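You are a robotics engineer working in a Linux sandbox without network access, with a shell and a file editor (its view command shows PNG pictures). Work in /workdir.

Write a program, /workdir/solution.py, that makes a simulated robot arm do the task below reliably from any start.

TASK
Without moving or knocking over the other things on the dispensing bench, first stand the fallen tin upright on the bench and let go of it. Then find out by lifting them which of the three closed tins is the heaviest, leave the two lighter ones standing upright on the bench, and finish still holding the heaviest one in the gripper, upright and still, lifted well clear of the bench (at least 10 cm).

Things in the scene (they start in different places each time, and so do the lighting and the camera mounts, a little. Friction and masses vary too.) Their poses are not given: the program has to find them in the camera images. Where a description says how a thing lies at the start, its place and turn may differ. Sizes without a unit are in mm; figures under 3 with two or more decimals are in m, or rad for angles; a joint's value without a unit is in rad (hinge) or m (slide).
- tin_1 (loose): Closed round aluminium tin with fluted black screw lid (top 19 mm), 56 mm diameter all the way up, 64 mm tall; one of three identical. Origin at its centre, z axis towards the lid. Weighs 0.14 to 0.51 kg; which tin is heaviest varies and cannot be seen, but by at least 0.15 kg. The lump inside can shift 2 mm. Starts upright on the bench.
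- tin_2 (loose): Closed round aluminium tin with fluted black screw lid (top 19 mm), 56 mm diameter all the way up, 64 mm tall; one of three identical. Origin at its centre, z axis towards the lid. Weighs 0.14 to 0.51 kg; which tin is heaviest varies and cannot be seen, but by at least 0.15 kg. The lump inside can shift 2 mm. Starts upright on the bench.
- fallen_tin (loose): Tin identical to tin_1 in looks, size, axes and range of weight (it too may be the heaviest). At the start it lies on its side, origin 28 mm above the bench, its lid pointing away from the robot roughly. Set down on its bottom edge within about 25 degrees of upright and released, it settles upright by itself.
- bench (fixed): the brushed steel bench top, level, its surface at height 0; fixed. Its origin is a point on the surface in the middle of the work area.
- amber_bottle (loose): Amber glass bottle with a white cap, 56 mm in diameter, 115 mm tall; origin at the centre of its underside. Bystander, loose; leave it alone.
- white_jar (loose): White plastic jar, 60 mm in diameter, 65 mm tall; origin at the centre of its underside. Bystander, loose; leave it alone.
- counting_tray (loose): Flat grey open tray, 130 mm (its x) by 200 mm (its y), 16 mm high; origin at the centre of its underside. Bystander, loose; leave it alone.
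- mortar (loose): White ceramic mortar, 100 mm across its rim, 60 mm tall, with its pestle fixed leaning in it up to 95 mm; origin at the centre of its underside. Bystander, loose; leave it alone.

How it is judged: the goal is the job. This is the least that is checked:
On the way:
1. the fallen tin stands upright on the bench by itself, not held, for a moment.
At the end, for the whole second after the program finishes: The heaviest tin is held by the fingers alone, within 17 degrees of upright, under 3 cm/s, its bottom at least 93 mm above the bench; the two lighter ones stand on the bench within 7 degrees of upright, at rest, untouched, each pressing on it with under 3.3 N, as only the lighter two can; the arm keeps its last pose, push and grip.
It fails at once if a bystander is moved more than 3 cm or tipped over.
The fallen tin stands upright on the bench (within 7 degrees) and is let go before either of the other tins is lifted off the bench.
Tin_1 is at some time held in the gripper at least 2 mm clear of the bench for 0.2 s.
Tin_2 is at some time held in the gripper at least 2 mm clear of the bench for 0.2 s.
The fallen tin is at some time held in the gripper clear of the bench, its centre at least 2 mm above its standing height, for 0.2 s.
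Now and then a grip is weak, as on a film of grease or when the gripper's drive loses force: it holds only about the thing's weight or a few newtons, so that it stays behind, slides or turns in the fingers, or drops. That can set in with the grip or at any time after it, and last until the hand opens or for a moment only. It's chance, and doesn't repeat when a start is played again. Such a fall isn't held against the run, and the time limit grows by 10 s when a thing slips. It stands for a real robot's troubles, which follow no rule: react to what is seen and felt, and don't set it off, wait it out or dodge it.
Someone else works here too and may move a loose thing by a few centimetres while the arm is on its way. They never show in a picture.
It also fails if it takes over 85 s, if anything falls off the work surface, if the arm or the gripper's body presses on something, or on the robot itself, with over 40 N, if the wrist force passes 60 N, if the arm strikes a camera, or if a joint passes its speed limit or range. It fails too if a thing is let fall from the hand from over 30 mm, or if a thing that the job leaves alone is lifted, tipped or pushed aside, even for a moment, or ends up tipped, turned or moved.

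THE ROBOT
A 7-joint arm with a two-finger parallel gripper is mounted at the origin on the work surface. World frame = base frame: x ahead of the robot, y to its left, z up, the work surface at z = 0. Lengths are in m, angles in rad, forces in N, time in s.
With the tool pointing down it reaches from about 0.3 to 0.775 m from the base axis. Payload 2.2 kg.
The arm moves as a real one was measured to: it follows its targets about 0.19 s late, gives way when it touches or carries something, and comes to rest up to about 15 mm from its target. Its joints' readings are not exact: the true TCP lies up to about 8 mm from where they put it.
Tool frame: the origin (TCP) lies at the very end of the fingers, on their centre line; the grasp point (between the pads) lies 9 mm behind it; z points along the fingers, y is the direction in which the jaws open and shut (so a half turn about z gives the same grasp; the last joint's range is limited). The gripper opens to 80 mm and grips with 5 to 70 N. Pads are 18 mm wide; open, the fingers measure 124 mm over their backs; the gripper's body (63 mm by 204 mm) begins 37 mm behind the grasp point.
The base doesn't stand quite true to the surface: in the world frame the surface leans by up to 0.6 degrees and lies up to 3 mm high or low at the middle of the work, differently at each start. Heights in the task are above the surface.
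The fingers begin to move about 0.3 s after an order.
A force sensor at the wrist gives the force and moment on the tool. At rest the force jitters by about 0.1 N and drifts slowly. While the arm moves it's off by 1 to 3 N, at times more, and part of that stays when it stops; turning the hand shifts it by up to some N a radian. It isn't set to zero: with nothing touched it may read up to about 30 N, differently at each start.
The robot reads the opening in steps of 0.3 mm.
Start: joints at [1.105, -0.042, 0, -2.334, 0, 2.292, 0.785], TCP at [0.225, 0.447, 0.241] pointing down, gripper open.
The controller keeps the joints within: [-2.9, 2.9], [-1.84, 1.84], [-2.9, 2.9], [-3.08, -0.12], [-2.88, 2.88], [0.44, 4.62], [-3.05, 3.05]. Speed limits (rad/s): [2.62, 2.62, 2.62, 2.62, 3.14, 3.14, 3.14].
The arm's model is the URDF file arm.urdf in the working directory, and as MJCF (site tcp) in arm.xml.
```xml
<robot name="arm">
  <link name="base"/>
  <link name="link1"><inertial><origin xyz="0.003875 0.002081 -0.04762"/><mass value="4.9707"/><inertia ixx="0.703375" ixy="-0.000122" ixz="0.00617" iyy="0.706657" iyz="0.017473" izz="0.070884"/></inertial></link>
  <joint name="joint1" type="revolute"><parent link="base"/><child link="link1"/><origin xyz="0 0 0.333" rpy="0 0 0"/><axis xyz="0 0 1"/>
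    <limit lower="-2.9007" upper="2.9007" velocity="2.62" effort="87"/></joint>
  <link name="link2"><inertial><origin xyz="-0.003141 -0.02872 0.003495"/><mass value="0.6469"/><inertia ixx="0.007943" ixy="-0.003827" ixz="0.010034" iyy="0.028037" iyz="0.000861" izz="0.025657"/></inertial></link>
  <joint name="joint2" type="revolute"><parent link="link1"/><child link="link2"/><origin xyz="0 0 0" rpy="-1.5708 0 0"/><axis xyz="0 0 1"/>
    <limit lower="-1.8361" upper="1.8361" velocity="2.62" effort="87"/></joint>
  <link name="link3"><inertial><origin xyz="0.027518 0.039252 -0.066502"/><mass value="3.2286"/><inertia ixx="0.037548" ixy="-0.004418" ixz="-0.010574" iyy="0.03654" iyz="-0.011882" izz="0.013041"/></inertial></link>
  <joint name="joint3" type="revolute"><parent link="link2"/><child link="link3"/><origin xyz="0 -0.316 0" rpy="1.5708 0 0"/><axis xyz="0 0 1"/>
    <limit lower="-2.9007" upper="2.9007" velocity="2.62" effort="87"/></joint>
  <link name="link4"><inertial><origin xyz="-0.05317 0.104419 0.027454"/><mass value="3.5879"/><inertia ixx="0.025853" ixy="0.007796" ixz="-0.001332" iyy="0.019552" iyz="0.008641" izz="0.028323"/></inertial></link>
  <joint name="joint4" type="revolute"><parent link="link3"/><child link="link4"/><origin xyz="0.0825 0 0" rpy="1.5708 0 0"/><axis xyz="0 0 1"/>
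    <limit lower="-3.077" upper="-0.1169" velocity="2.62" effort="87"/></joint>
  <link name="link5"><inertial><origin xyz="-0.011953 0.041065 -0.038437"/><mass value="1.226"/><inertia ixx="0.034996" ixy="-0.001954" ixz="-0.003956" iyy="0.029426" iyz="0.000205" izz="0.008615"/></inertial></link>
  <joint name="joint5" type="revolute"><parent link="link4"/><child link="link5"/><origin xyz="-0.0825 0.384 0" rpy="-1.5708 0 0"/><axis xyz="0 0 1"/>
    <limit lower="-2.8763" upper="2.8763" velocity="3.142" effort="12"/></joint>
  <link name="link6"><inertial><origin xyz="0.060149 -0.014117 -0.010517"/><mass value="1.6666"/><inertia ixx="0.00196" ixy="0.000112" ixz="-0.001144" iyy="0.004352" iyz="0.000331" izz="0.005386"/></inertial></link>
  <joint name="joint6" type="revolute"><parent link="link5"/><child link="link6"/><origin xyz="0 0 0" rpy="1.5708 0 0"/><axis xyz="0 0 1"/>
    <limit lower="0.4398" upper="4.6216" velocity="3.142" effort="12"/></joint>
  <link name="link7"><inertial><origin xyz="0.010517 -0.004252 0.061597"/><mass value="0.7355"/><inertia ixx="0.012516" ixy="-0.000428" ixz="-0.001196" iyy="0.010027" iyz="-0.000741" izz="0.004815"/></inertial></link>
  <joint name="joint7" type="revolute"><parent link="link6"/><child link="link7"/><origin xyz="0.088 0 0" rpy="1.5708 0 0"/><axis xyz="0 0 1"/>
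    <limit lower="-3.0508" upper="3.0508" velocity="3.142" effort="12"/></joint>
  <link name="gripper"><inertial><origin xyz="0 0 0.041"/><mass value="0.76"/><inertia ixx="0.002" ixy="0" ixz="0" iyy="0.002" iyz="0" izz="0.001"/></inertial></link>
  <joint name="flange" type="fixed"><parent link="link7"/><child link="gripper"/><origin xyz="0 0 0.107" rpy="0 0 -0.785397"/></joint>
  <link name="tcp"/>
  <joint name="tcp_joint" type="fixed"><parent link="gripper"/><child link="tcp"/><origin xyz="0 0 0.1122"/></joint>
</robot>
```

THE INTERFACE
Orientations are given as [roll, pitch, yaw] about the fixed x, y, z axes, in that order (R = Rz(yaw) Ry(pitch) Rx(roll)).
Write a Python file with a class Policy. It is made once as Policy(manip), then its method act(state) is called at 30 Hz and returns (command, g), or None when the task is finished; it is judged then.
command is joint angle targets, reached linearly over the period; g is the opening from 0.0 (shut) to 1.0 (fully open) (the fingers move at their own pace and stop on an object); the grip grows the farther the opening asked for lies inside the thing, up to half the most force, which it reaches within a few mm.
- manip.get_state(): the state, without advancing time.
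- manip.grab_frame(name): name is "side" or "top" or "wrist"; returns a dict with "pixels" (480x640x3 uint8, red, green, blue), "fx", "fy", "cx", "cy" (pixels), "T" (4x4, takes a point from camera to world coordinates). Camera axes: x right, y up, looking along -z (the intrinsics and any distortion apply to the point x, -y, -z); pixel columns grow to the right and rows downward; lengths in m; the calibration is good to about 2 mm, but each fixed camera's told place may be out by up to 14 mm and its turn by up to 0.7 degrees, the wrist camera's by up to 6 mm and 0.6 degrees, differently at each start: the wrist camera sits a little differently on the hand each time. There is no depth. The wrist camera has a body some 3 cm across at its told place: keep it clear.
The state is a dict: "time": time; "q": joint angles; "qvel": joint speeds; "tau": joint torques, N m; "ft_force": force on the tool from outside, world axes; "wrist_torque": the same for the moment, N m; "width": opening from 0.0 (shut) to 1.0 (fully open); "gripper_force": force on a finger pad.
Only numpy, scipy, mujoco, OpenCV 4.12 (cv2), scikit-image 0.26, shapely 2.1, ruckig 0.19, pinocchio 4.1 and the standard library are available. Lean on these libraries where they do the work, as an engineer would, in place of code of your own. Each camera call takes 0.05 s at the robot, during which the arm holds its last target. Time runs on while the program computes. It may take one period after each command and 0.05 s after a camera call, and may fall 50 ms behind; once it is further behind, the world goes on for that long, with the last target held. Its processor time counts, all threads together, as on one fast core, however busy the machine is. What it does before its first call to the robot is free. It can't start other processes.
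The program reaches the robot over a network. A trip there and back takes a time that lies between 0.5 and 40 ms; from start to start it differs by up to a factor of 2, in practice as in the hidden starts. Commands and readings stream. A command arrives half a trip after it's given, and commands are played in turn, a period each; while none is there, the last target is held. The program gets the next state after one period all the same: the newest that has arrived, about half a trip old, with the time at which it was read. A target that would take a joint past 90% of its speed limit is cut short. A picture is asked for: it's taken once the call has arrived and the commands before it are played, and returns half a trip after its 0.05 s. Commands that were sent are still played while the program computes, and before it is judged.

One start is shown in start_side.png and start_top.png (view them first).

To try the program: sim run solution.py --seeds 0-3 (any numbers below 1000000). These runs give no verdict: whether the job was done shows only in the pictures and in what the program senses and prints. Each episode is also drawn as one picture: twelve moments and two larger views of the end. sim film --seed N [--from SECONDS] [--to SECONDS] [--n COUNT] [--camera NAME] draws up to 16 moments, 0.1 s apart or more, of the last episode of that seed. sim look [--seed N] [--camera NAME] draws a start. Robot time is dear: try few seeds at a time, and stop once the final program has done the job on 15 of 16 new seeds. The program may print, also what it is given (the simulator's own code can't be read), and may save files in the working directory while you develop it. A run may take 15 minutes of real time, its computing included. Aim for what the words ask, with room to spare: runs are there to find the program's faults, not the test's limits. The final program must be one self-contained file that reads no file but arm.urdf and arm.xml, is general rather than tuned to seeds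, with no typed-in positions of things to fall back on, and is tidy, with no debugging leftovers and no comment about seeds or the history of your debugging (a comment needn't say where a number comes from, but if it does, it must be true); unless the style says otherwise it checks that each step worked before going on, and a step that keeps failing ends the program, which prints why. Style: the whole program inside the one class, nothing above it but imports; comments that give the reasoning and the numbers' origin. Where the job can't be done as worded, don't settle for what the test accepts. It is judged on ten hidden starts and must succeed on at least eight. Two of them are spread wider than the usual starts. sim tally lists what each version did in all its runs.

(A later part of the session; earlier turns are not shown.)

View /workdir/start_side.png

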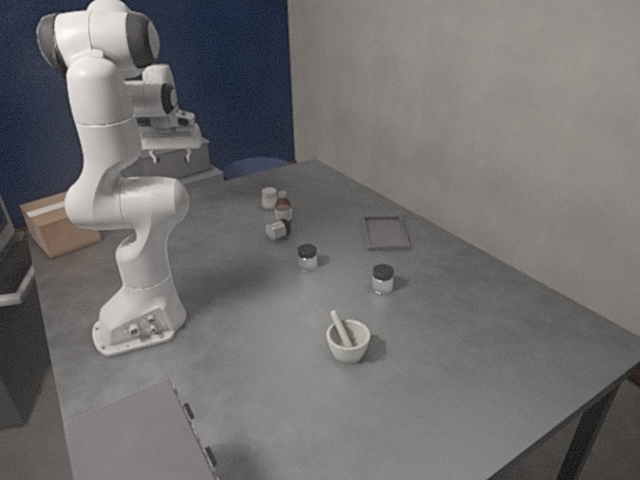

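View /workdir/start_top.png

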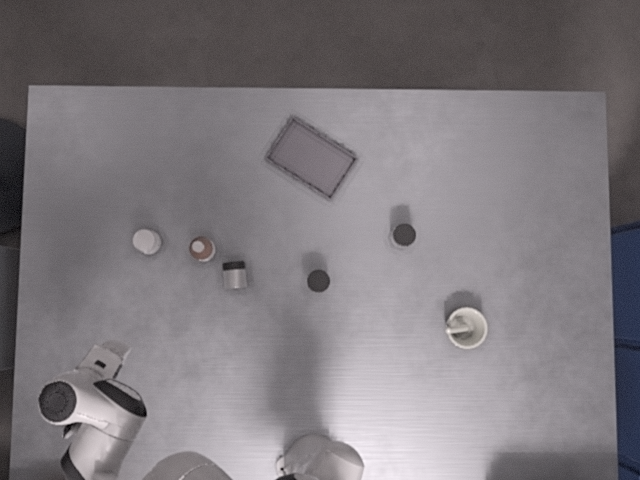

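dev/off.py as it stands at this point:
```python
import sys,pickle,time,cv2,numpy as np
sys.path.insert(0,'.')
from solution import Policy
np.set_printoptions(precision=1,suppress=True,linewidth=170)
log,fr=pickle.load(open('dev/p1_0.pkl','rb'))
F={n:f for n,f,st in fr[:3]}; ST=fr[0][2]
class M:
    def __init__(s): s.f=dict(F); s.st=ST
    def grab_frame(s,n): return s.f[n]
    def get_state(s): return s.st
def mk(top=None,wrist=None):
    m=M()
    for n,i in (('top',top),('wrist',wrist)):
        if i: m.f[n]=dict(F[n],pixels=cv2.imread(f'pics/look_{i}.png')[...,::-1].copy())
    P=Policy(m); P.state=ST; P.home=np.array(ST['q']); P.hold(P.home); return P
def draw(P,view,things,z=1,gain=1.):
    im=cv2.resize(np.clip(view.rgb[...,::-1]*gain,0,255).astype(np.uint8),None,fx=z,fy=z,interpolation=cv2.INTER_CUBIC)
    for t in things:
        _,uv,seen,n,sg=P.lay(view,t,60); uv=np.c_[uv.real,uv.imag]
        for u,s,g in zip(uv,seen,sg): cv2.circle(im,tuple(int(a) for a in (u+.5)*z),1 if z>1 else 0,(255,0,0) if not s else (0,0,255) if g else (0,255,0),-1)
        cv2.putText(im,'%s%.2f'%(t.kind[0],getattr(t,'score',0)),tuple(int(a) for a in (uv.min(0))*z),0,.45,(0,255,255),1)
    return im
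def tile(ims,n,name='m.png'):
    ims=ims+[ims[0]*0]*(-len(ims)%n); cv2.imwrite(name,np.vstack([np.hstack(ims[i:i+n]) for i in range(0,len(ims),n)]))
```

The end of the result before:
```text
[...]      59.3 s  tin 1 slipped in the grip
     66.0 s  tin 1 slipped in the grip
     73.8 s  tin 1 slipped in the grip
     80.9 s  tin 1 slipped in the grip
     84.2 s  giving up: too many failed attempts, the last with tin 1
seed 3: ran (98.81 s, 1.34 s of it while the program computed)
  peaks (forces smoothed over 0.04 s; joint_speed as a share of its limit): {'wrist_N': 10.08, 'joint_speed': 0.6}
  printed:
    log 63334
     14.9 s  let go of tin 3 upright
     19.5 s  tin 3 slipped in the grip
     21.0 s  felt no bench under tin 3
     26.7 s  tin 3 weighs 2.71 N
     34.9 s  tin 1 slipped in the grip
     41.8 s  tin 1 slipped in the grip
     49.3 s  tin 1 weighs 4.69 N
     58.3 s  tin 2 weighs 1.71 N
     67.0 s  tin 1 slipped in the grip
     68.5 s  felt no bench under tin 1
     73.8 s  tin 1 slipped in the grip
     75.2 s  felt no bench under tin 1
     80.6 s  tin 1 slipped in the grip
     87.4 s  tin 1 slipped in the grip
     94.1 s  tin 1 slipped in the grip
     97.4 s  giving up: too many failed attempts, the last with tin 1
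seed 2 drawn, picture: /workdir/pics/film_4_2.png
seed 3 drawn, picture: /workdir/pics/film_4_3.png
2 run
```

```bash
cd /workdir; cat > dev/ev.py <<'E'
from off import *
from types import SimpleNamespace as NS
L,V,E,me=pickle.load(open(f'dev/log_{sys.argv[1]}.pkl','rb'))
a,b=float(sys.argv[2]),float(sys.argv[3]); mode=sys.argv[4] if len(sys.argv)>4 else ''
P=mk();P.calibrate_wrist(); P.mount_error=me
rows=[(t,'%.2f %s'%(t,x)) for t,x in E]
if 't' in mode:
    for i,l in enumerate(L):
        if i%int(sys.argv[5])==0 and i>5:
            p=P.pose(l['q'])[0]; r=P.pose(L[i-5]['ref'])[0]
            rows.append((l['time'],'   %.2f p%s e%s F%s w%.1f g%.0f gf%.0f'%(l['time'],p*1e3,(p-r)*1e3,np.array(l['ft_force'])-L[0]['ft_force'],l['width']*80,l['g']*80,l['gripper_force'])))
for t,x in sorted(rows,key=lambda r:r[0]):
    if a<=t<=b: print(x)
ims=[]
for v in V:
    if a<=v['t']<=b and v['cam']=='wrist' and v['t']>0.2:
        w=NS(rgb=v['rgb'],eye=v['eye'],R=v['R'],fx=335.8059,fy=335.8059,centre=complex(327.737,227.679),free=np.ones((480,640),np.uint8))
        im=draw(P,w,[NS(kind=k,pos=p,R=R,score=s) for k,p,R,s in v['fits']],2,1.4); im=cv2.resize(im,(640,480),interpolation=cv2.INTER_AREA); cv2.putText(im,'%.1f'%v['t'],(5,20),0,.7,(0,255,0),2); ims.append(im)
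if ims: tile(ims[:12],3)
E
python dev/ev.py 79297 0 32 t 5
```

View /workdir/m.png

```text
   1.43 p[231.6 442.5 240. ] e[ 2.9 -1.6 -0.4] F[-0.5  0.4 -1.2] w80.0 g80 gf0
   1.60 p[255.9 429.6 239.4] e[ 7.9 -5.2 -1.4] F[-0.7  1.9 -0.6] w80.0 g80 gf0
   1.77 p[298.9 403.8 240.6] e[13.  -9.3 -1.1] F[ 0.2 -0.4 -0.8] w80.0 g80 gf0
   1.93 p[355.9 359.9 242.7] e[ 16.7 -14.4  -0.7] F[-2.9  0.7 -0.2] w80.0 g80 gf0
   2.10 p[415.5 296.2 245.3] e[ 17.4 -19.7  -0.6] F[ 1.6  1.1 -1.2] w80.0 g80 gf0
   2.27 p[465.9 216.9 248.6] e[ 14.8 -23.6  -0.6] F[ 2.5 -0.4 -0.7] w80.0 g80 gf0
   2.43 p[498.8 132.7 252.5] e[  9.8 -24.4  -0.7] F[-0.4 -0.3  0.8] w80.0 g80 gf0
   2.60 p[513.8  56.9 256.3] e[  4.4 -21.5  -0.8] F[ 0.9 -0.8  0.4] w80.0 g80 gf0
   2.77 p[516.6   0.1 259.4] e[  0.5 -15.6  -1. ] F[-0.2  0.5 -1.8] w80.0 g80 gf0
   2.93 p[514.8 -33.  261.4] e[-1.5 -8.6 -1.3] F[-0.6 -0.1 -0.3] w80.0 g80 gf0
   3.10 p[513.3 -44.9 262.2] e[-2.  -2.6 -1.5] F[-0.3 -0.6 -0.3] w80.0 g80 gf0
   3.27 p[513.3 -44.9 262.6] e[-1.8  0.4 -1.3] F[-0.2 -0.   0. ] w80.0 g80 gf0
3.43 plan tin 3 pos [544.7 -63.4  31.6] c23 o80 span56 tilt25
   3.55 p[513.8 -44.9 263.3] e[-1.3  0.3 -0.6] F[ 0.1 -0.2  0.1] w80.0 g80 gf0
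   3.72 p[514.6 -45.2 263.2] e[-1.   0.4 -0.4] F[-1.3 -0.2  0.5] w80.0 g80 gf0
   3.88 p[524.9 -51.1 257.8] e[ 2.1 -0.4 -0.9] F[-1.7  1.5  1.5] w80.0 g80 gf0
   4.05 p[544.  -66.  241.7] e[ 4.3 -2.8 -3.4] F[ 1.7 -0.7 -0.8] w80.0 g80 gf0
   4.22 p[565.1 -83.6 217.4] e[ 4.  -3.8 -5.3] F[0.2 0.3 0.5] w80.0 g80 gf0
   4.38 p[581.3 -98.1 190.2] e[ 2.4 -3.2 -5.6] F[-1.4 -0.4 -0.5] w80.0 g80 gf0
   4.55 p[ 589.5 -107.7  167. ] e[ 0.3 -2.2 -4.8] F[ 0.3  0.1 -1.1] w80.0 g80 gf0
   4.72 p[ 592.2 -112.7  153.2] e[-1.  -1.5 -3. ] F[ 0.8 -1.1  0.3] w80.0 g80 gf0
   4.88 p[ 593.1 -114.1  149.6] e[-1.  -1.  -0.8] F[ 0.1 -0.4 -0.2] w80.0 g80 gf0
   5.05 p[ 593.9 -113.4  150.2] e[-0.3 -0.2  0.2] F[-0.4  0.  -0. ] w80.0 g80 gf0
5.15 plan tin 3 pos [542.3 -65.7  28.1] c23 o80 span56 tilt25
   5.28 p[ 594.2 -113.1  150.4] e[-0.   0.1  0.4] F[-0.3 -0.2  0.3] w80.0 g80 gf0
   5.45 p[ 594.1 -113.2  150.2] e[-0.  -0.   0.3] F[-0.2 -0.4  0.3] w80.0 g80 gf0
   5.62 p[ 591.8 -111.3  143.3] e[-0.8  0.4 -1.8] F[-0.  -0.2  1. ] w80.0 g80 gf0
   5.78 p[ 584.7 -107.3  124.7] e[-2.5  0.8 -5.5] F[-0.  -0.2  1. ] w80.0 g80 gf0
   5.95 p[ 574.6 -101.2   96.9] e[-3.6  0.6 -8.2] F[-0.9 -0.7 -0.4] w80.0 g80 gf0
   6.12 p[564.3 -90.8  65.6] e[-3.8  0.9 -9. ] F[-0.5 -0.2 -0.5] w80.0 g80 gf0
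   6.28 p[555.6 -81.9  39.5] e[-3.4  0.6 -7.2] F[-0.5 -0.3 -0.8] w80.0 g80 gf0
   6.45 p[550.7 -77.3  25.3] e[-2.4 -0.7 -3.3] F[ 0.   0.1 -0.2] w80.0 g80 gf0
   6.62 p[550.2 -76.5  23.4] e[-1.  -1.9  0.6] F[-0.4 -0.4 -0.3] w80.0 g80 gf0
   6.78 p[550.2 -76.1  23.4] e[-0.8 -1.5  0.8] F[-0.2 -0.3 -0.3] w80.0 g80 gf0
   6.95 p[550.4 -75.   23.4] e[-0.7 -0.4  0.8] F[-0.2 -0.1 -0.2] w80.0 g80 gf0
7.12 in_hand [-13.8  -2.5   0.7] d [-1.2 -2.5 -0.1] ang 2.1 sc 0.70
   7.18 p[550.6 -73.9  23.4] e[-0.5  0.6  0.8] F[-0.3 -0.1  0.1] w80.0 g0 gf0
   7.35 p[550.6 -73.9  23.4] e[-0.5  0.7  0.8] F[-0.3 -0.1  0.1] w80.0 g0 gf0
   7.52 p[550.6 -73.9  23.4] e[-0.5  0.7  0.8] F[-0.3 -0.1 -0.1] w75.2 g0 gf0
   7.68 p[550.6 -73.9  23.4] e[-0.5  0.7  0.8] F[ 0.4 -0.3  0.1] w59.3 g0 gf0
   7.85 p[550.8 -73.8  23.5] e[-0.3  0.8  0.8] F[-0.6 -0.4  1. ] w55.5 g0 gf35
   8.02 p[550.8 -73.8  23.5] e[-0.3  0.8  0.9] F[-1.  -0.4  0.4] w55.5 g0 gf35
   8.18 p[551.7 -73.8  27.2] e[0.7 0.8 1.4] F[-0.3 -0.8 -2.9] w55.5 g0 gf35
   8.35 p[553.8 -73.   44.6] e[2.7 1.6 4.9] F[-0.1  0.2 -2.5] w55.5 g0 gf35
   8.52 p[554.9 -72.7  65. ] e[3.8 1.8 6.3] F[-0.1 -0.7 -1.3] w55.5 g0 gf35
   8.68 p[554.5 -72.8  74.7] e[3.4 1.8 3.9] F[ 0.   0.1 -1.5] w55.5 g0 gf35
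   8.85 p[553.3 -73.   74.3] e[2.3 1.6 1.7] F[-0.3 -0.1 -2.5] w55.5 g0 gf35
9.02 in_hand [-14.6   0.1   3.9] d [-0.9  0.1  3.3] ang 4.6 sc 0.96
   9.15 p[553.2 -73.   74.2] e[2.1 1.5 1.6] F[ 0.1 -0.2 -2.4] w55.5 g0 gf35
   9.32 p[553.3 -73.2  74.6] e[2.1 1.4 1.6] F[-0.2 -0.2 -2.8] w55.5 g0 gf35
   9.48 p[554.  -74.2  80.9] e[2.3 0.4 2.2] F[-0.3  0.2 -3.3] w55.5 g0 gf35
   9.65 p[556.8 -76.6  92.2] e[ 2.2 -1.2  2.3] F[ 0.7 -1.2 -1.3] w55.5 g0 gf35
   9.82 p[561.  -78.3  94.8] e[ 2.  -1.8  0.1] F[-0.4 -0.8 -3.1] w55.5 g0 gf35
   9.98 p[567.  -79.6  92.5] e[ 2.2 -1.8 -1.9] F[-0.7 -0.1 -1.6] w55.5 g0 gf35
   10.15 p[574.4 -80.6  88.1] e[ 2.6 -1.8 -2.6] F[-0.3 -0.1 -2.4] w55.5 g0 gf35
   10.32 p[581.8 -80.6  83. ] e[ 2.8 -1.5 -2.5] F[ 0.2 -0.6 -3. ] w55.5 g0 gf35
   10.48 p[588.1 -78.5  78.7] e[ 2.6 -1.  -2.1] F[-0.6 -0.2 -2.3] w55.5 g0 gf35
   10.65 p[591.7 -73.6  76.9] e[ 1.8 -0.2 -1.3] F[ 0.9  0.  -3.4] w55.5 g0 gf35
   10.82 p[591.2 -65.5  79.6] e[0.2 0.7 1. ] F[ 0.2 -0.9 -1.7] w55.5 g0 gf35
   10.98 p[586.9 -54.6  84.2] e[-1.1  1.4  2.4] F[ 0.5  0.5 -2.3] w55.5 g0 gf35
   11.15 p[578.4 -42.3  89.8] e[-2.2  1.6  2.5] F[-0.5  0.4 -2.5] w55.5 g0 gf35
   11.32 p[567.  -29.9  95.4] e[-2.8  1.4  2.2] F[-1.   0.1 -2.1] w55.5 g0 gf35
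   11.48 p[554.3 -19.   99.5] e[-3.   0.8  1.7] F[-0.5  0.4 -2. ] w55.5 g0 gf35
   11.65 p[542.4 -10.7 100. ] e[-2.7 -0.1  0.7] F[-0.3 -0.3 -2.4] w55.5 g0 gf35
   11.82 p[533.1  -5.4  95.8] e[-1.9 -1.1 -0.4] F[-0.1 -0.4 -1.5] w55.5 g0 gf35
   11.98 p[526.7  -3.   88. ] e[-1.8 -2.  -1.2] F[-1.   0.3 -1.7] w55.5 g0 gf35
   12.15 p[526.1  -2.5  81. ] e[ 0.7 -2.5 -0.6] F[ 0.1  0.3 -2.7] w55.5 g0 gf35
   12.32 p[526.7  -1.8  78.1] e[ 2.3 -2.   0.8] F[-0.1 -0.2 -2.2] w55.5 g0 gf35
   12.48 p[526.7  -0.6  78.2] e[ 2.4 -0.8  1.6] F[ 0.1 -0.5 -2.2] w55.5 g0 gf35
12.68 in_hand [-14.2   0.1   2. ] d [-0.  -0.2 -2. ] ang 2.7 sc 0.87
   12.72 p[525.9   0.5  77.4] e[1.6 0.3 0.8] F[-0.  -0.2 -2. ] w55.5 g0 gf35
   12.88 p[525.3   0.5  76.6] e[1.  0.4 0. ] F[-0.2 -0.  -2.1] w55.5 g0 gf35
   13.05 p[524.5   0.4  74. ] e[ 0.2  0.2 -1.2] F[ 0.1  0.2 -1.6] w55.5 g0 gf35
   13.22 p[523.9   0.4  65. ] e[-0.4  0.2 -2.4] F[-0.2 -0.4 -2.7] w55.5 g0 gf35
   13.38 p[523.8   0.4  57.9] e[-0.5  0.2 -1.5] F[-0.1 -0.3 -3. ] w55.5 g0 gf35
   13.55 p[524.1   0.4  56.1] e[-0.2  0.2 -0.9] F[-0.3 -0.1 -2.5] w55.5 g0 gf35
   13.72 p[524.1   0.4  50.9] e[-0.2  0.2 -1.1] F[-0.1 -0.5 -2.2] w55.5 g0 gf35
   13.88 p[524.6   0.4  48.3] e[0.3 0.2 1.3] F[-0.9  0.   0.8] w55.5 g0 gf35
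13.98 hold tcp [5.253e+02 4.000e-01 4.810e+01] floor 0.1
   14.05 p[525.7   0.4  48. ] e[1.4 0.2 6. ] F[-1.  -0.1  3. ] w55.5 g80 gf35
   14.22 p[526.    0.4  48. ] e[ 0.7  0.  -0.1] F[-0.5 -0.1  1.4] w55.5 g80 gf35
   14.38 p[525.9   0.4  47.8] e[ 0.6  0.  -0.3] F[-0.2 -0.2 -0.1] w60.0 g80 gf0
   14.55 p[525.6   0.5  47.3] e[ 0.3  0.1 -0.9] F[-0.3 -0.  -0.3] w75.9 g80 gf0
   14.72 p[525.6   0.5  47.2] e[ 0.3  0.1 -0.9] F[ 0.1 -0.1 -0.1] w80.0 g80 gf0
   14.88 p[519.4   0.4  49.8] e[-2.7  0.1 -1.5] F[ 0.9  0.1 -1.3] w80.0 g80 gf0
   15.05 p[493.9   0.2  66.6] e[-7.9 -0.1  1.7] F[-1.  -0.6 -0.7] w80.0 g80 gf0
   15.22 p[481.2  -0.1 100.9] e[-1.5 -0.4  6.8] F[-0.4  1.  -1.5] w80.0 g80 gf0
   15.38 p[483.7  -0.4 137.1] e[ 2.1 -0.7  7.5] F[0.  0.4 1.9] w80.0 g80 gf0
   15.55 p[475.3  -0.4 149.3] e[-0.4 -0.7  2.1] F[-0.7 -0.   0.7] w80.0 g80 gf0
15.62 let go of tin 3 upright
15.62 plan tin 3 pos [5.203e+02 2.000e-01 3.210e+01] c25 o80 span56 tilt0
   15.72 p[472.4  -0.4 148.6] e[-0.9 -0.7 -1.4] F[ 0.2 -0.2  0.1] w80.0 g80 gf0
   15.88 p[472.9  -0.4 147.7] e[-1.2 -0.7 -1.8] F[-0.8  0.   0.4] w80.0 g80 gf0
   16.05 p[482.2  -0.4 140.3] e[ 2.  -0.7 -4.2] F[-0.7 -0.2  0.3] w80.0 g80 gf0
   16.22 p[499.   -0.4 126.8] e[ 4.9 -0.7 -6.8] F[-0.8 -0.1 -0. ] w80.0 g80 gf0
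   16.38 p[517.8  -0.5 112.8] e[ 5.3 -0.7 -7. ] F[-0.  -1.   0.9] w80.0 g80 gf0
   16.55 p[532.7  -0.6 104.2] e[ 3.6 -0.8 -5.1] F[ 0.2 -1.1 -1. ] w80.0 g80 gf0
   16.72 p[539.2  -0.7 105.2] e[ 1.  -0.8 -2.2] F[-0.5 -0.8 -0.3] w80.0 g80 gf0
   16.88 p[537.   -0.8 115.9] e[-1.1 -0.9  0.4] F[ 0.1 -0.9  0.8] w80.0 g80 gf0
   17.05 p[530.   -0.9 130.8] e[-2.  -1.   1.6] F[0.5 0.4 0.5] w80.0 g80 gf0
   17.22 p[523.4  -0.9 143. ] e[-1.5 -1.   1. ] F[-0.2  0.4  0. ] w80.0 g80 gf0
   17.38 p[520.5  -0.9 148.4] e[-0.6 -1.1 -0.4] F[-0.3  0.4  0.3] w80.0 g80 gf0
   17.55 p[520.3  -0.9 148.8] e[-0.  -1.1 -1.2] F[-0.2 -0.  -0.2] w80.0 g80 gf0
17.74 plan tin 3 pos [519.9  -4.6  33.3] c25 o80 span56 tilt0
   17.77 p[520.5  -0.9 149.3] e[ 0.2 -1.1 -0.7] F[-0.1 -0.3 -0.3] w80.0 g80 gf0
   17.94 p[520.7  -0.9 149.8] e[ 0.4 -1.1 -0.2] F[-0.1 -0.2 -0.1] w80.0 g80 gf0
   18.11 p[520.8  -0.9 149.4] e[ 0.5 -1.   0.5] F[-0.1  0.2  0.5] w80.0 g80 gf0
   18.27 p[521.4  -2.4 138.4] e[ 1.2 -1.  -1.4] F[0.9 0.6 1.2] w80.0 g80 gf0
   18.44 p[518.4  -5.5 114. ] e[-1.4 -0.8 -5.9] F[0.1 0.4 1. ] w80.0 g80 gf0
   18.61 p[517.1  -5.6  85.3] e[-2.8 -1.1 -7.5] F[-0.8 -0.6 -0.3] w80.0 g80 gf0
   18.77 p[518.3  -5.8  59.3] e[-1.5 -1.2 -6.1] F[ 0.9  1.4 -0.2] w80.0 g80 gf0
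   18.94 p[519.5  -5.8  40.6] e[-0.4 -1.3 -3.6] F[ 0.2  0.6 -0.7] w80.0 g80 gf0
   19.11 p[519.8  -5.9  32.8] e[-0.1 -1.3 -0.6] F[ 0.3 -0.1 -0.3] w80.0 g80 gf0
   19.27 p[520.6  -5.9  32.8] e[ 0.7 -1.3  1.5] F[-0.1 -0.4  0. ] w80.0 g80 gf0
   19.44 p[520.7  -5.9  32.9] e[ 0.8 -1.3  1.6] F[ 0.1 -0.2 -0.1] w80.0 g80 gf0
   19.61 p[520.6  -5.9  32.8] e[ 0.8 -1.3  1.5] F[-0.1 -0.1  0. ] w80.0 g80 gf0
   19.77 p[520.5  -5.9  32.3] e[ 0.7 -1.3  1. ] F[-0.  -0.1  0.2] w80.0 g80 gf0
   19.94 p[520.4  -5.9  31.7] e[ 0.5 -1.3  0.3] F[-0.1  0.2 -0.1] w80.0 g0 gf0
20.01 in_hand [-3.  -3.4 -0.3] d [-2.5 -2.1  1.6] ang 0.4 sc 0.61
   20.18 p[520.3  -5.8  31.1] e[ 0.4 -1.3 -0.2] F[-0.1 -0.1 -0.1] w80.0 g0 gf0
   20.34 p[520.3  -5.8  31. ] e[ 0.4 -1.2 -0.3] F[-0.2 -0.4 -0.1] w79.7 g0 gf0
   20.51 p[520.3  -5.8  31.1] e[ 0.4 -1.2 -0.3] F[-0.2 -0.  -0.1] w65.9 g0 gf0
   20.68 p[520.3  -5.5  31. ] e[ 0.4 -0.9 -0.3] F[-0.2  0.1 -0.1] w55.5 g0 gf35
   20.84 p[520.3  -5.5  31. ] e[ 0.4 -0.9 -0.3] F[-0.1 -0.1 -0.1] w55.5 g0 gf35
   21.01 p[520.8  -5.5  31.8] e[ 1.  -0.9 -0.3] F[ 0.2  0.2 -2.7] w55.5 g0 gf35
   21.18 p[520.9  -5.5  40.8] e[ 1.  -0.9  0.8] F[-0.6  0.  -2.4] w55.5 g0 gf35
   21.34 p[519.8  -5.4  51.6] e[-0.1 -0.9  1.3] F[-0.2  0.  -1.5] w55.5 g0 gf35
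   21.51 p[518.9  -5.4  53.4] e[-1.  -0.8  0.1] F[-0.  -0.1 -2.4] w55.5 g0 gf35
21.67 in_hand [-1.9 -0.1 -1.3] d [ 1.  -0.1 -0.7] ang 1.5 sc 0.50
   21.73 p[518.4  -5.4  53.1] e[-1.4 -0.8 -0.2] F[ 0.1  0.  -2.4] w55.5 g0 gf35
   21.90 p[518.4  -5.4  53.1] e[-1.4 -0.8 -0.2] F[-0.1 -0.2 -2.4] w55.5 g0 gf35
22.07 tin 3 weighs 2.27 N
   22.07 p[518.4  -5.4  53.1] e[-1.4 -0.8 -0.2] F[ 0.  -0.3 -2.2] w55.5 g0 gf35
   22.23 p[518.4  -5.4  53.1] e[-1.4 -0.8 -0.2] F[-0.  -0.2 -2.3] w55.5 g0 gf35
   22.40 p[518.1  -5.4  52.4] e[-1.8 -0.8 -0. ] F[-0.3 -0.4 -1.1] w55.5 g0 gf35
   22.57 p[517.9  -5.4  43.6] e[-1.9 -0.9 -0.6] F[ 0.1 -0.4 -2.4] w55.5 g0 gf35
   22.73 p[518.6  -5.5  36. ] e[-1.2 -0.9  0. ] F[-0.2 -0.  -2.6] w55.5 g0 gf35
   22.90 p[519.3  -5.5  33.4] e[-0.6 -0.9  0.3] F[-0.4 -0.5 -2.1] w55.5 g0 gf35
   23.07 p[520.3  -5.5  31. ] e[ 0.4 -0.9  2.9] F[-1.4  0.1  2.9] w55.5 g0 gf35
23.10 hold tcp [520.5  -5.5  31. ] floor 1.3
   23.23 p[520.9  -5.5  31. ] e[ 1.  -0.9  7.9] F[-1.2 -0.   3.9] w55.5 g80 gf35
   23.40 p[520.9  -5.5  31. ] e[ 0.4 -0.  -0. ] F[-1.2  0.   3.7] w55.5 g80 gf35
   23.57 p[520.7  -5.5  30.8] e[ 0.3 -0.  -0.2] F[-0.1 -0.6  0.3] w66.2 g80 gf0
   23.73 p[520.7  -5.5  30.7] e[ 0.2 -0.  -0.3] F[-0.  -0.   0.2] w79.0 g80 gf0
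   23.90 p[520.8  -5.5  31. ] e[ 0.4 -0.  -0.4] F[-0.8 -0.1 -0.4] w80.0 g80 gf0
   24.07 p[520.7  -5.5  42.6] e[0.3 0.  1.5] F[-0.1 -0.4 -2.5] w80.0 g80 gf0
   24.23 p[520.4  -5.3  74.6] e[0.1 0.2 6.4] F[-0.4 -0.8  0.5] w80.0 g80 gf0
   24.40 p[520.6  -5.2 113.6] e[0.4 0.3 9.1] F[-0.2 -0.6  0.6] w80.0 g80 gf0
   24.57 p[519.6  -5.2 141.3] e[-0.5  0.3  6.1] F[ 0.2 -0.9  0.9] w80.0 g80 gf0
   24.73 p[519.2  -5.4 149.4] e[-0.8  0.1  0.4] F[ 0.4 -0.4 -0.1] w80.0 g80 gf0
   24.90 p[519.2  -5.6 149.3] e[-0.9 -0.1 -0.7] F[-0.2 -0.1  0. ] w80.0 g80 gf0
25.03 plan tin 1 pos [ 505.3 -265.4   31.8] c25 o80 span56 tilt0
   25.13 p[519.2  -5.6 149.3] e[-0.9 -0.1 -0.7] F[-0.  -0.3  0.1] w80.0 g80 gf0
   25.30 p[519.9  -8.8 149.9] e[-0.5 -1.3 -0.1] F[-0.5  1.3 -0.7] w80.0 g80 gf0
   25.47 p[524.4 -29.5 150.1] e[ 0.9 -5.6  0. ] F[-0.8  1.2 -0.4] w80.0 g80 gf0
   25.63 p[529.8 -72.8 149.2] e[  1.7 -11.5  -1.1] F[0.3 1.  1.1] w80.0 g80 gf0
   25.80 p[ 530.5 -131.4  149.1] e[  0.5 -15.8  -1.3] F[-1.2  0.3  0.4] w80.0 g80 gf0
   25.97 p[ 524.  -190.9  149.5] e[ -1.4 -16.   -0.9] F[-0.  -2.1 -0.7] w80.0 g80 gf0
   26.13 p[ 513.8 -237.1  149.6] e[ -2.5 -12.1  -0.6] F[-1.2 -0.4 -0.4] w80.0 g80 gf0
   26.30 p[ 506.3 -261.3  149.7] e[-2.  -5.9 -0.4] F[-1.  -1.3 -0.2] w80.0 g80 gf0
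   26.47 p[ 505.3 -264.5  149.8] e[-0.1  0.6 -0.2] F[-0.3 -0.4  0.1] w80.0 g80 gf0
   26.63 p[ 506.5 -262.1  149.8] e[ 1.2  3.2 -0.2] F[-0.1 -0.1  0.2] w80.0 g80 gf0
26.73 plan tin 1 pos [ 502.1 -263.2   32. ] c25 o80 span56 tilt0
   26.87 p[ 506.1 -262.9  149.8] e[ 0.8  2.4 -0.2] F[-0.2 -0.4 -0.2] w80.0 g80 gf0
   27.03 p[ 505.5 -263.8  149.5] e[ 0.3  1.6 -0.4] F[-0.5 -0.   0.3] w80.0 g80 gf0
   27.20 p[ 505.  -264.5  143.1] e[ 0.1  0.6 -1.7] F[ 0.6 -0.5 -0. ] w80.0 g80 gf0
   27.37 p[ 501.5 -262.9  123.6] e[-1.4  0.9 -5.1] F[-1.4  1.3  0.2] w80.0 g80 gf0
   27.53 p[ 500.3 -262.2   96.2] e[-1.8  1.  -7.3] F[-0.5 -0.2 -0.2] w80.0 g80 gf0
   27.70 p[ 500.5 -262.3   67.9] e[-1.6  0.9 -7.1] F[-0.  -0.4 -0.1] w80.0 g80 gf0
   27.87 p[ 501.6 -262.9   45.4] e[-0.5  0.3 -4.9] F[-1.  -0.2 -1. ] w80.0 g80 gf0
   28.03 p[ 502.  -263.    33.2] e[-0.1  0.2 -1.9] F[ 0.1 -0.5 -0.7] w80.0 g80 gf0
   28.20 p[ 502.6 -263.3   31.7] e[ 0.5 -0.1  1.6] F[-0.2 -0.2  0.1] w80.0 g80 gf0
   28.37 p[ 503.  -263.6   32. ] e[ 0.9 -0.4  2.1] F[ 0.1 -0.4  0. ] w80.0 g80 gf0
   28.53 p[ 503.  -263.5   31.9] e[ 0.9 -0.4  2. ] F[-0.1 -0.1  0.1] w80.0 g80 gf0
   28.70 p[ 502.8 -263.5   31.4] e[ 0.7 -0.3  1.4] F[-0.  -0.4  0.2] w80.0 g80 gf0
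28.80 in_hand [-1.1 -2.8 -1.6] d [-0.5 -2.7 -0.5] ang 0.7 sc 0.79
   28.93 p[ 502.6 -263.3   30.2] e[ 0.5 -0.1  0.3] F[-0.2 -0.  -0.1] w80.0 g0 gf0
   29.10 p[ 502.5 -263.3   30. ] e[ 0.4 -0.1  0. ] F[ 0.  -0.1  0.1] w80.0 g0 gf0
   29.27 p[ 502.6 -263.3   30. ] e[ 0.4 -0.1  0. ] F[-0.2 -0.3  0.2] w69.3 g0 gf0
   29.43 p[ 502.6 -263.2   30. ] e[ 0.5 -0.   0. ] F[-0.2  0.3  0.5] w55.5 g0 gf35
   29.60 p[ 502.6 -263.2   30. ] e[ 0.5 -0.   0. ] F[-0.4 -0.1  0.4] w55.9 g0 gf20
   29.77 p[ 503.1 -263.5   30.5] e[ 1.  -0.3  0.3] F[-0.4  0.2 -1.1] w56.2 g0 gf6
   29.93 p[ 502.8 -263.3   36.3] e[ 0.6 -0.1 -0.2] F[-0.7 -1.1 -6.2] w55.5 g0 gf35
   30.10 p[ 500.9 -262.3   44.2] e[-1.3  0.9 -3.1] F[-0.3 -0.5 -5. ] w55.5 g0 gf35
   30.27 p[ 500.4 -262.1   46.8] e[-1.7  1.1 -5.1] F[-0.1 -0.1 -5.1] w55.5 g0 gf35
30.47 in_hand [-4.5 -0.3  5.2] d [-3.6 -0.3  7.6] ang 2.7 sc 0.51
30.47 tin 1 slipped in the grip
   30.50 p[ 500.1 -261.9   46.6] e[-2.   1.3 -5.3] F[-0.  -0.1 -5. ] w55.5 g0 gf35
   30.67 p[ 500.1 -261.9   46.6] e[-2.   1.3 -5.3] F[-0.2  0.  -4.8] w55.5 g0 gf35
   30.83 p[ 499.9 -261.8   46.5] e[-2.3  1.4 -4.8] F[-0.5 -0.  -5. ] w55.5 g0 gf35
   31.00 p[ 499.8 -261.8   45.3] e[-2.3  1.4 -3.2] F[-0.  -0.1 -4.9] w55.5 g0 gf35
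   31.17 p[ 499.8 -261.8   44.4] e[-2.3  1.4 -3.3] F[ 0.5 -0.6 -3.6] w55.5 g0 gf35
   31.33 p[ 499.5 -261.6   38.7] e[-2.6  1.6 -4.1] F[ 0.2 -0.7 -4.6] w55.5 g0 gf35
   31.50 p[ 500.  -261.8   33.5] e[-2.2  1.4 -4.3] F[-0.3 -0.3 -4.9] w55.5 g0 gf35
   31.67 p[ 501.1 -262.4   31.5] e[-1.   0.8 -1.3] F[-0.4 -0.  -1.2] w55.5 g0 gf35
31.70 hold tcp [ 501.3 -262.6   31.4] floor -0.0
   31.83 p[ 501.9 -262.8   31.4] e[-0.2  0.3  3.6] F[-0.9  0.2  1.2] w55.5 g80 gf35
   32.00 p[ 501.9 -262.8   31.4] e[ 0.6 -0.3 -0. ] F[-1.   0.2  1.2] w55.5 g80 gf35
```

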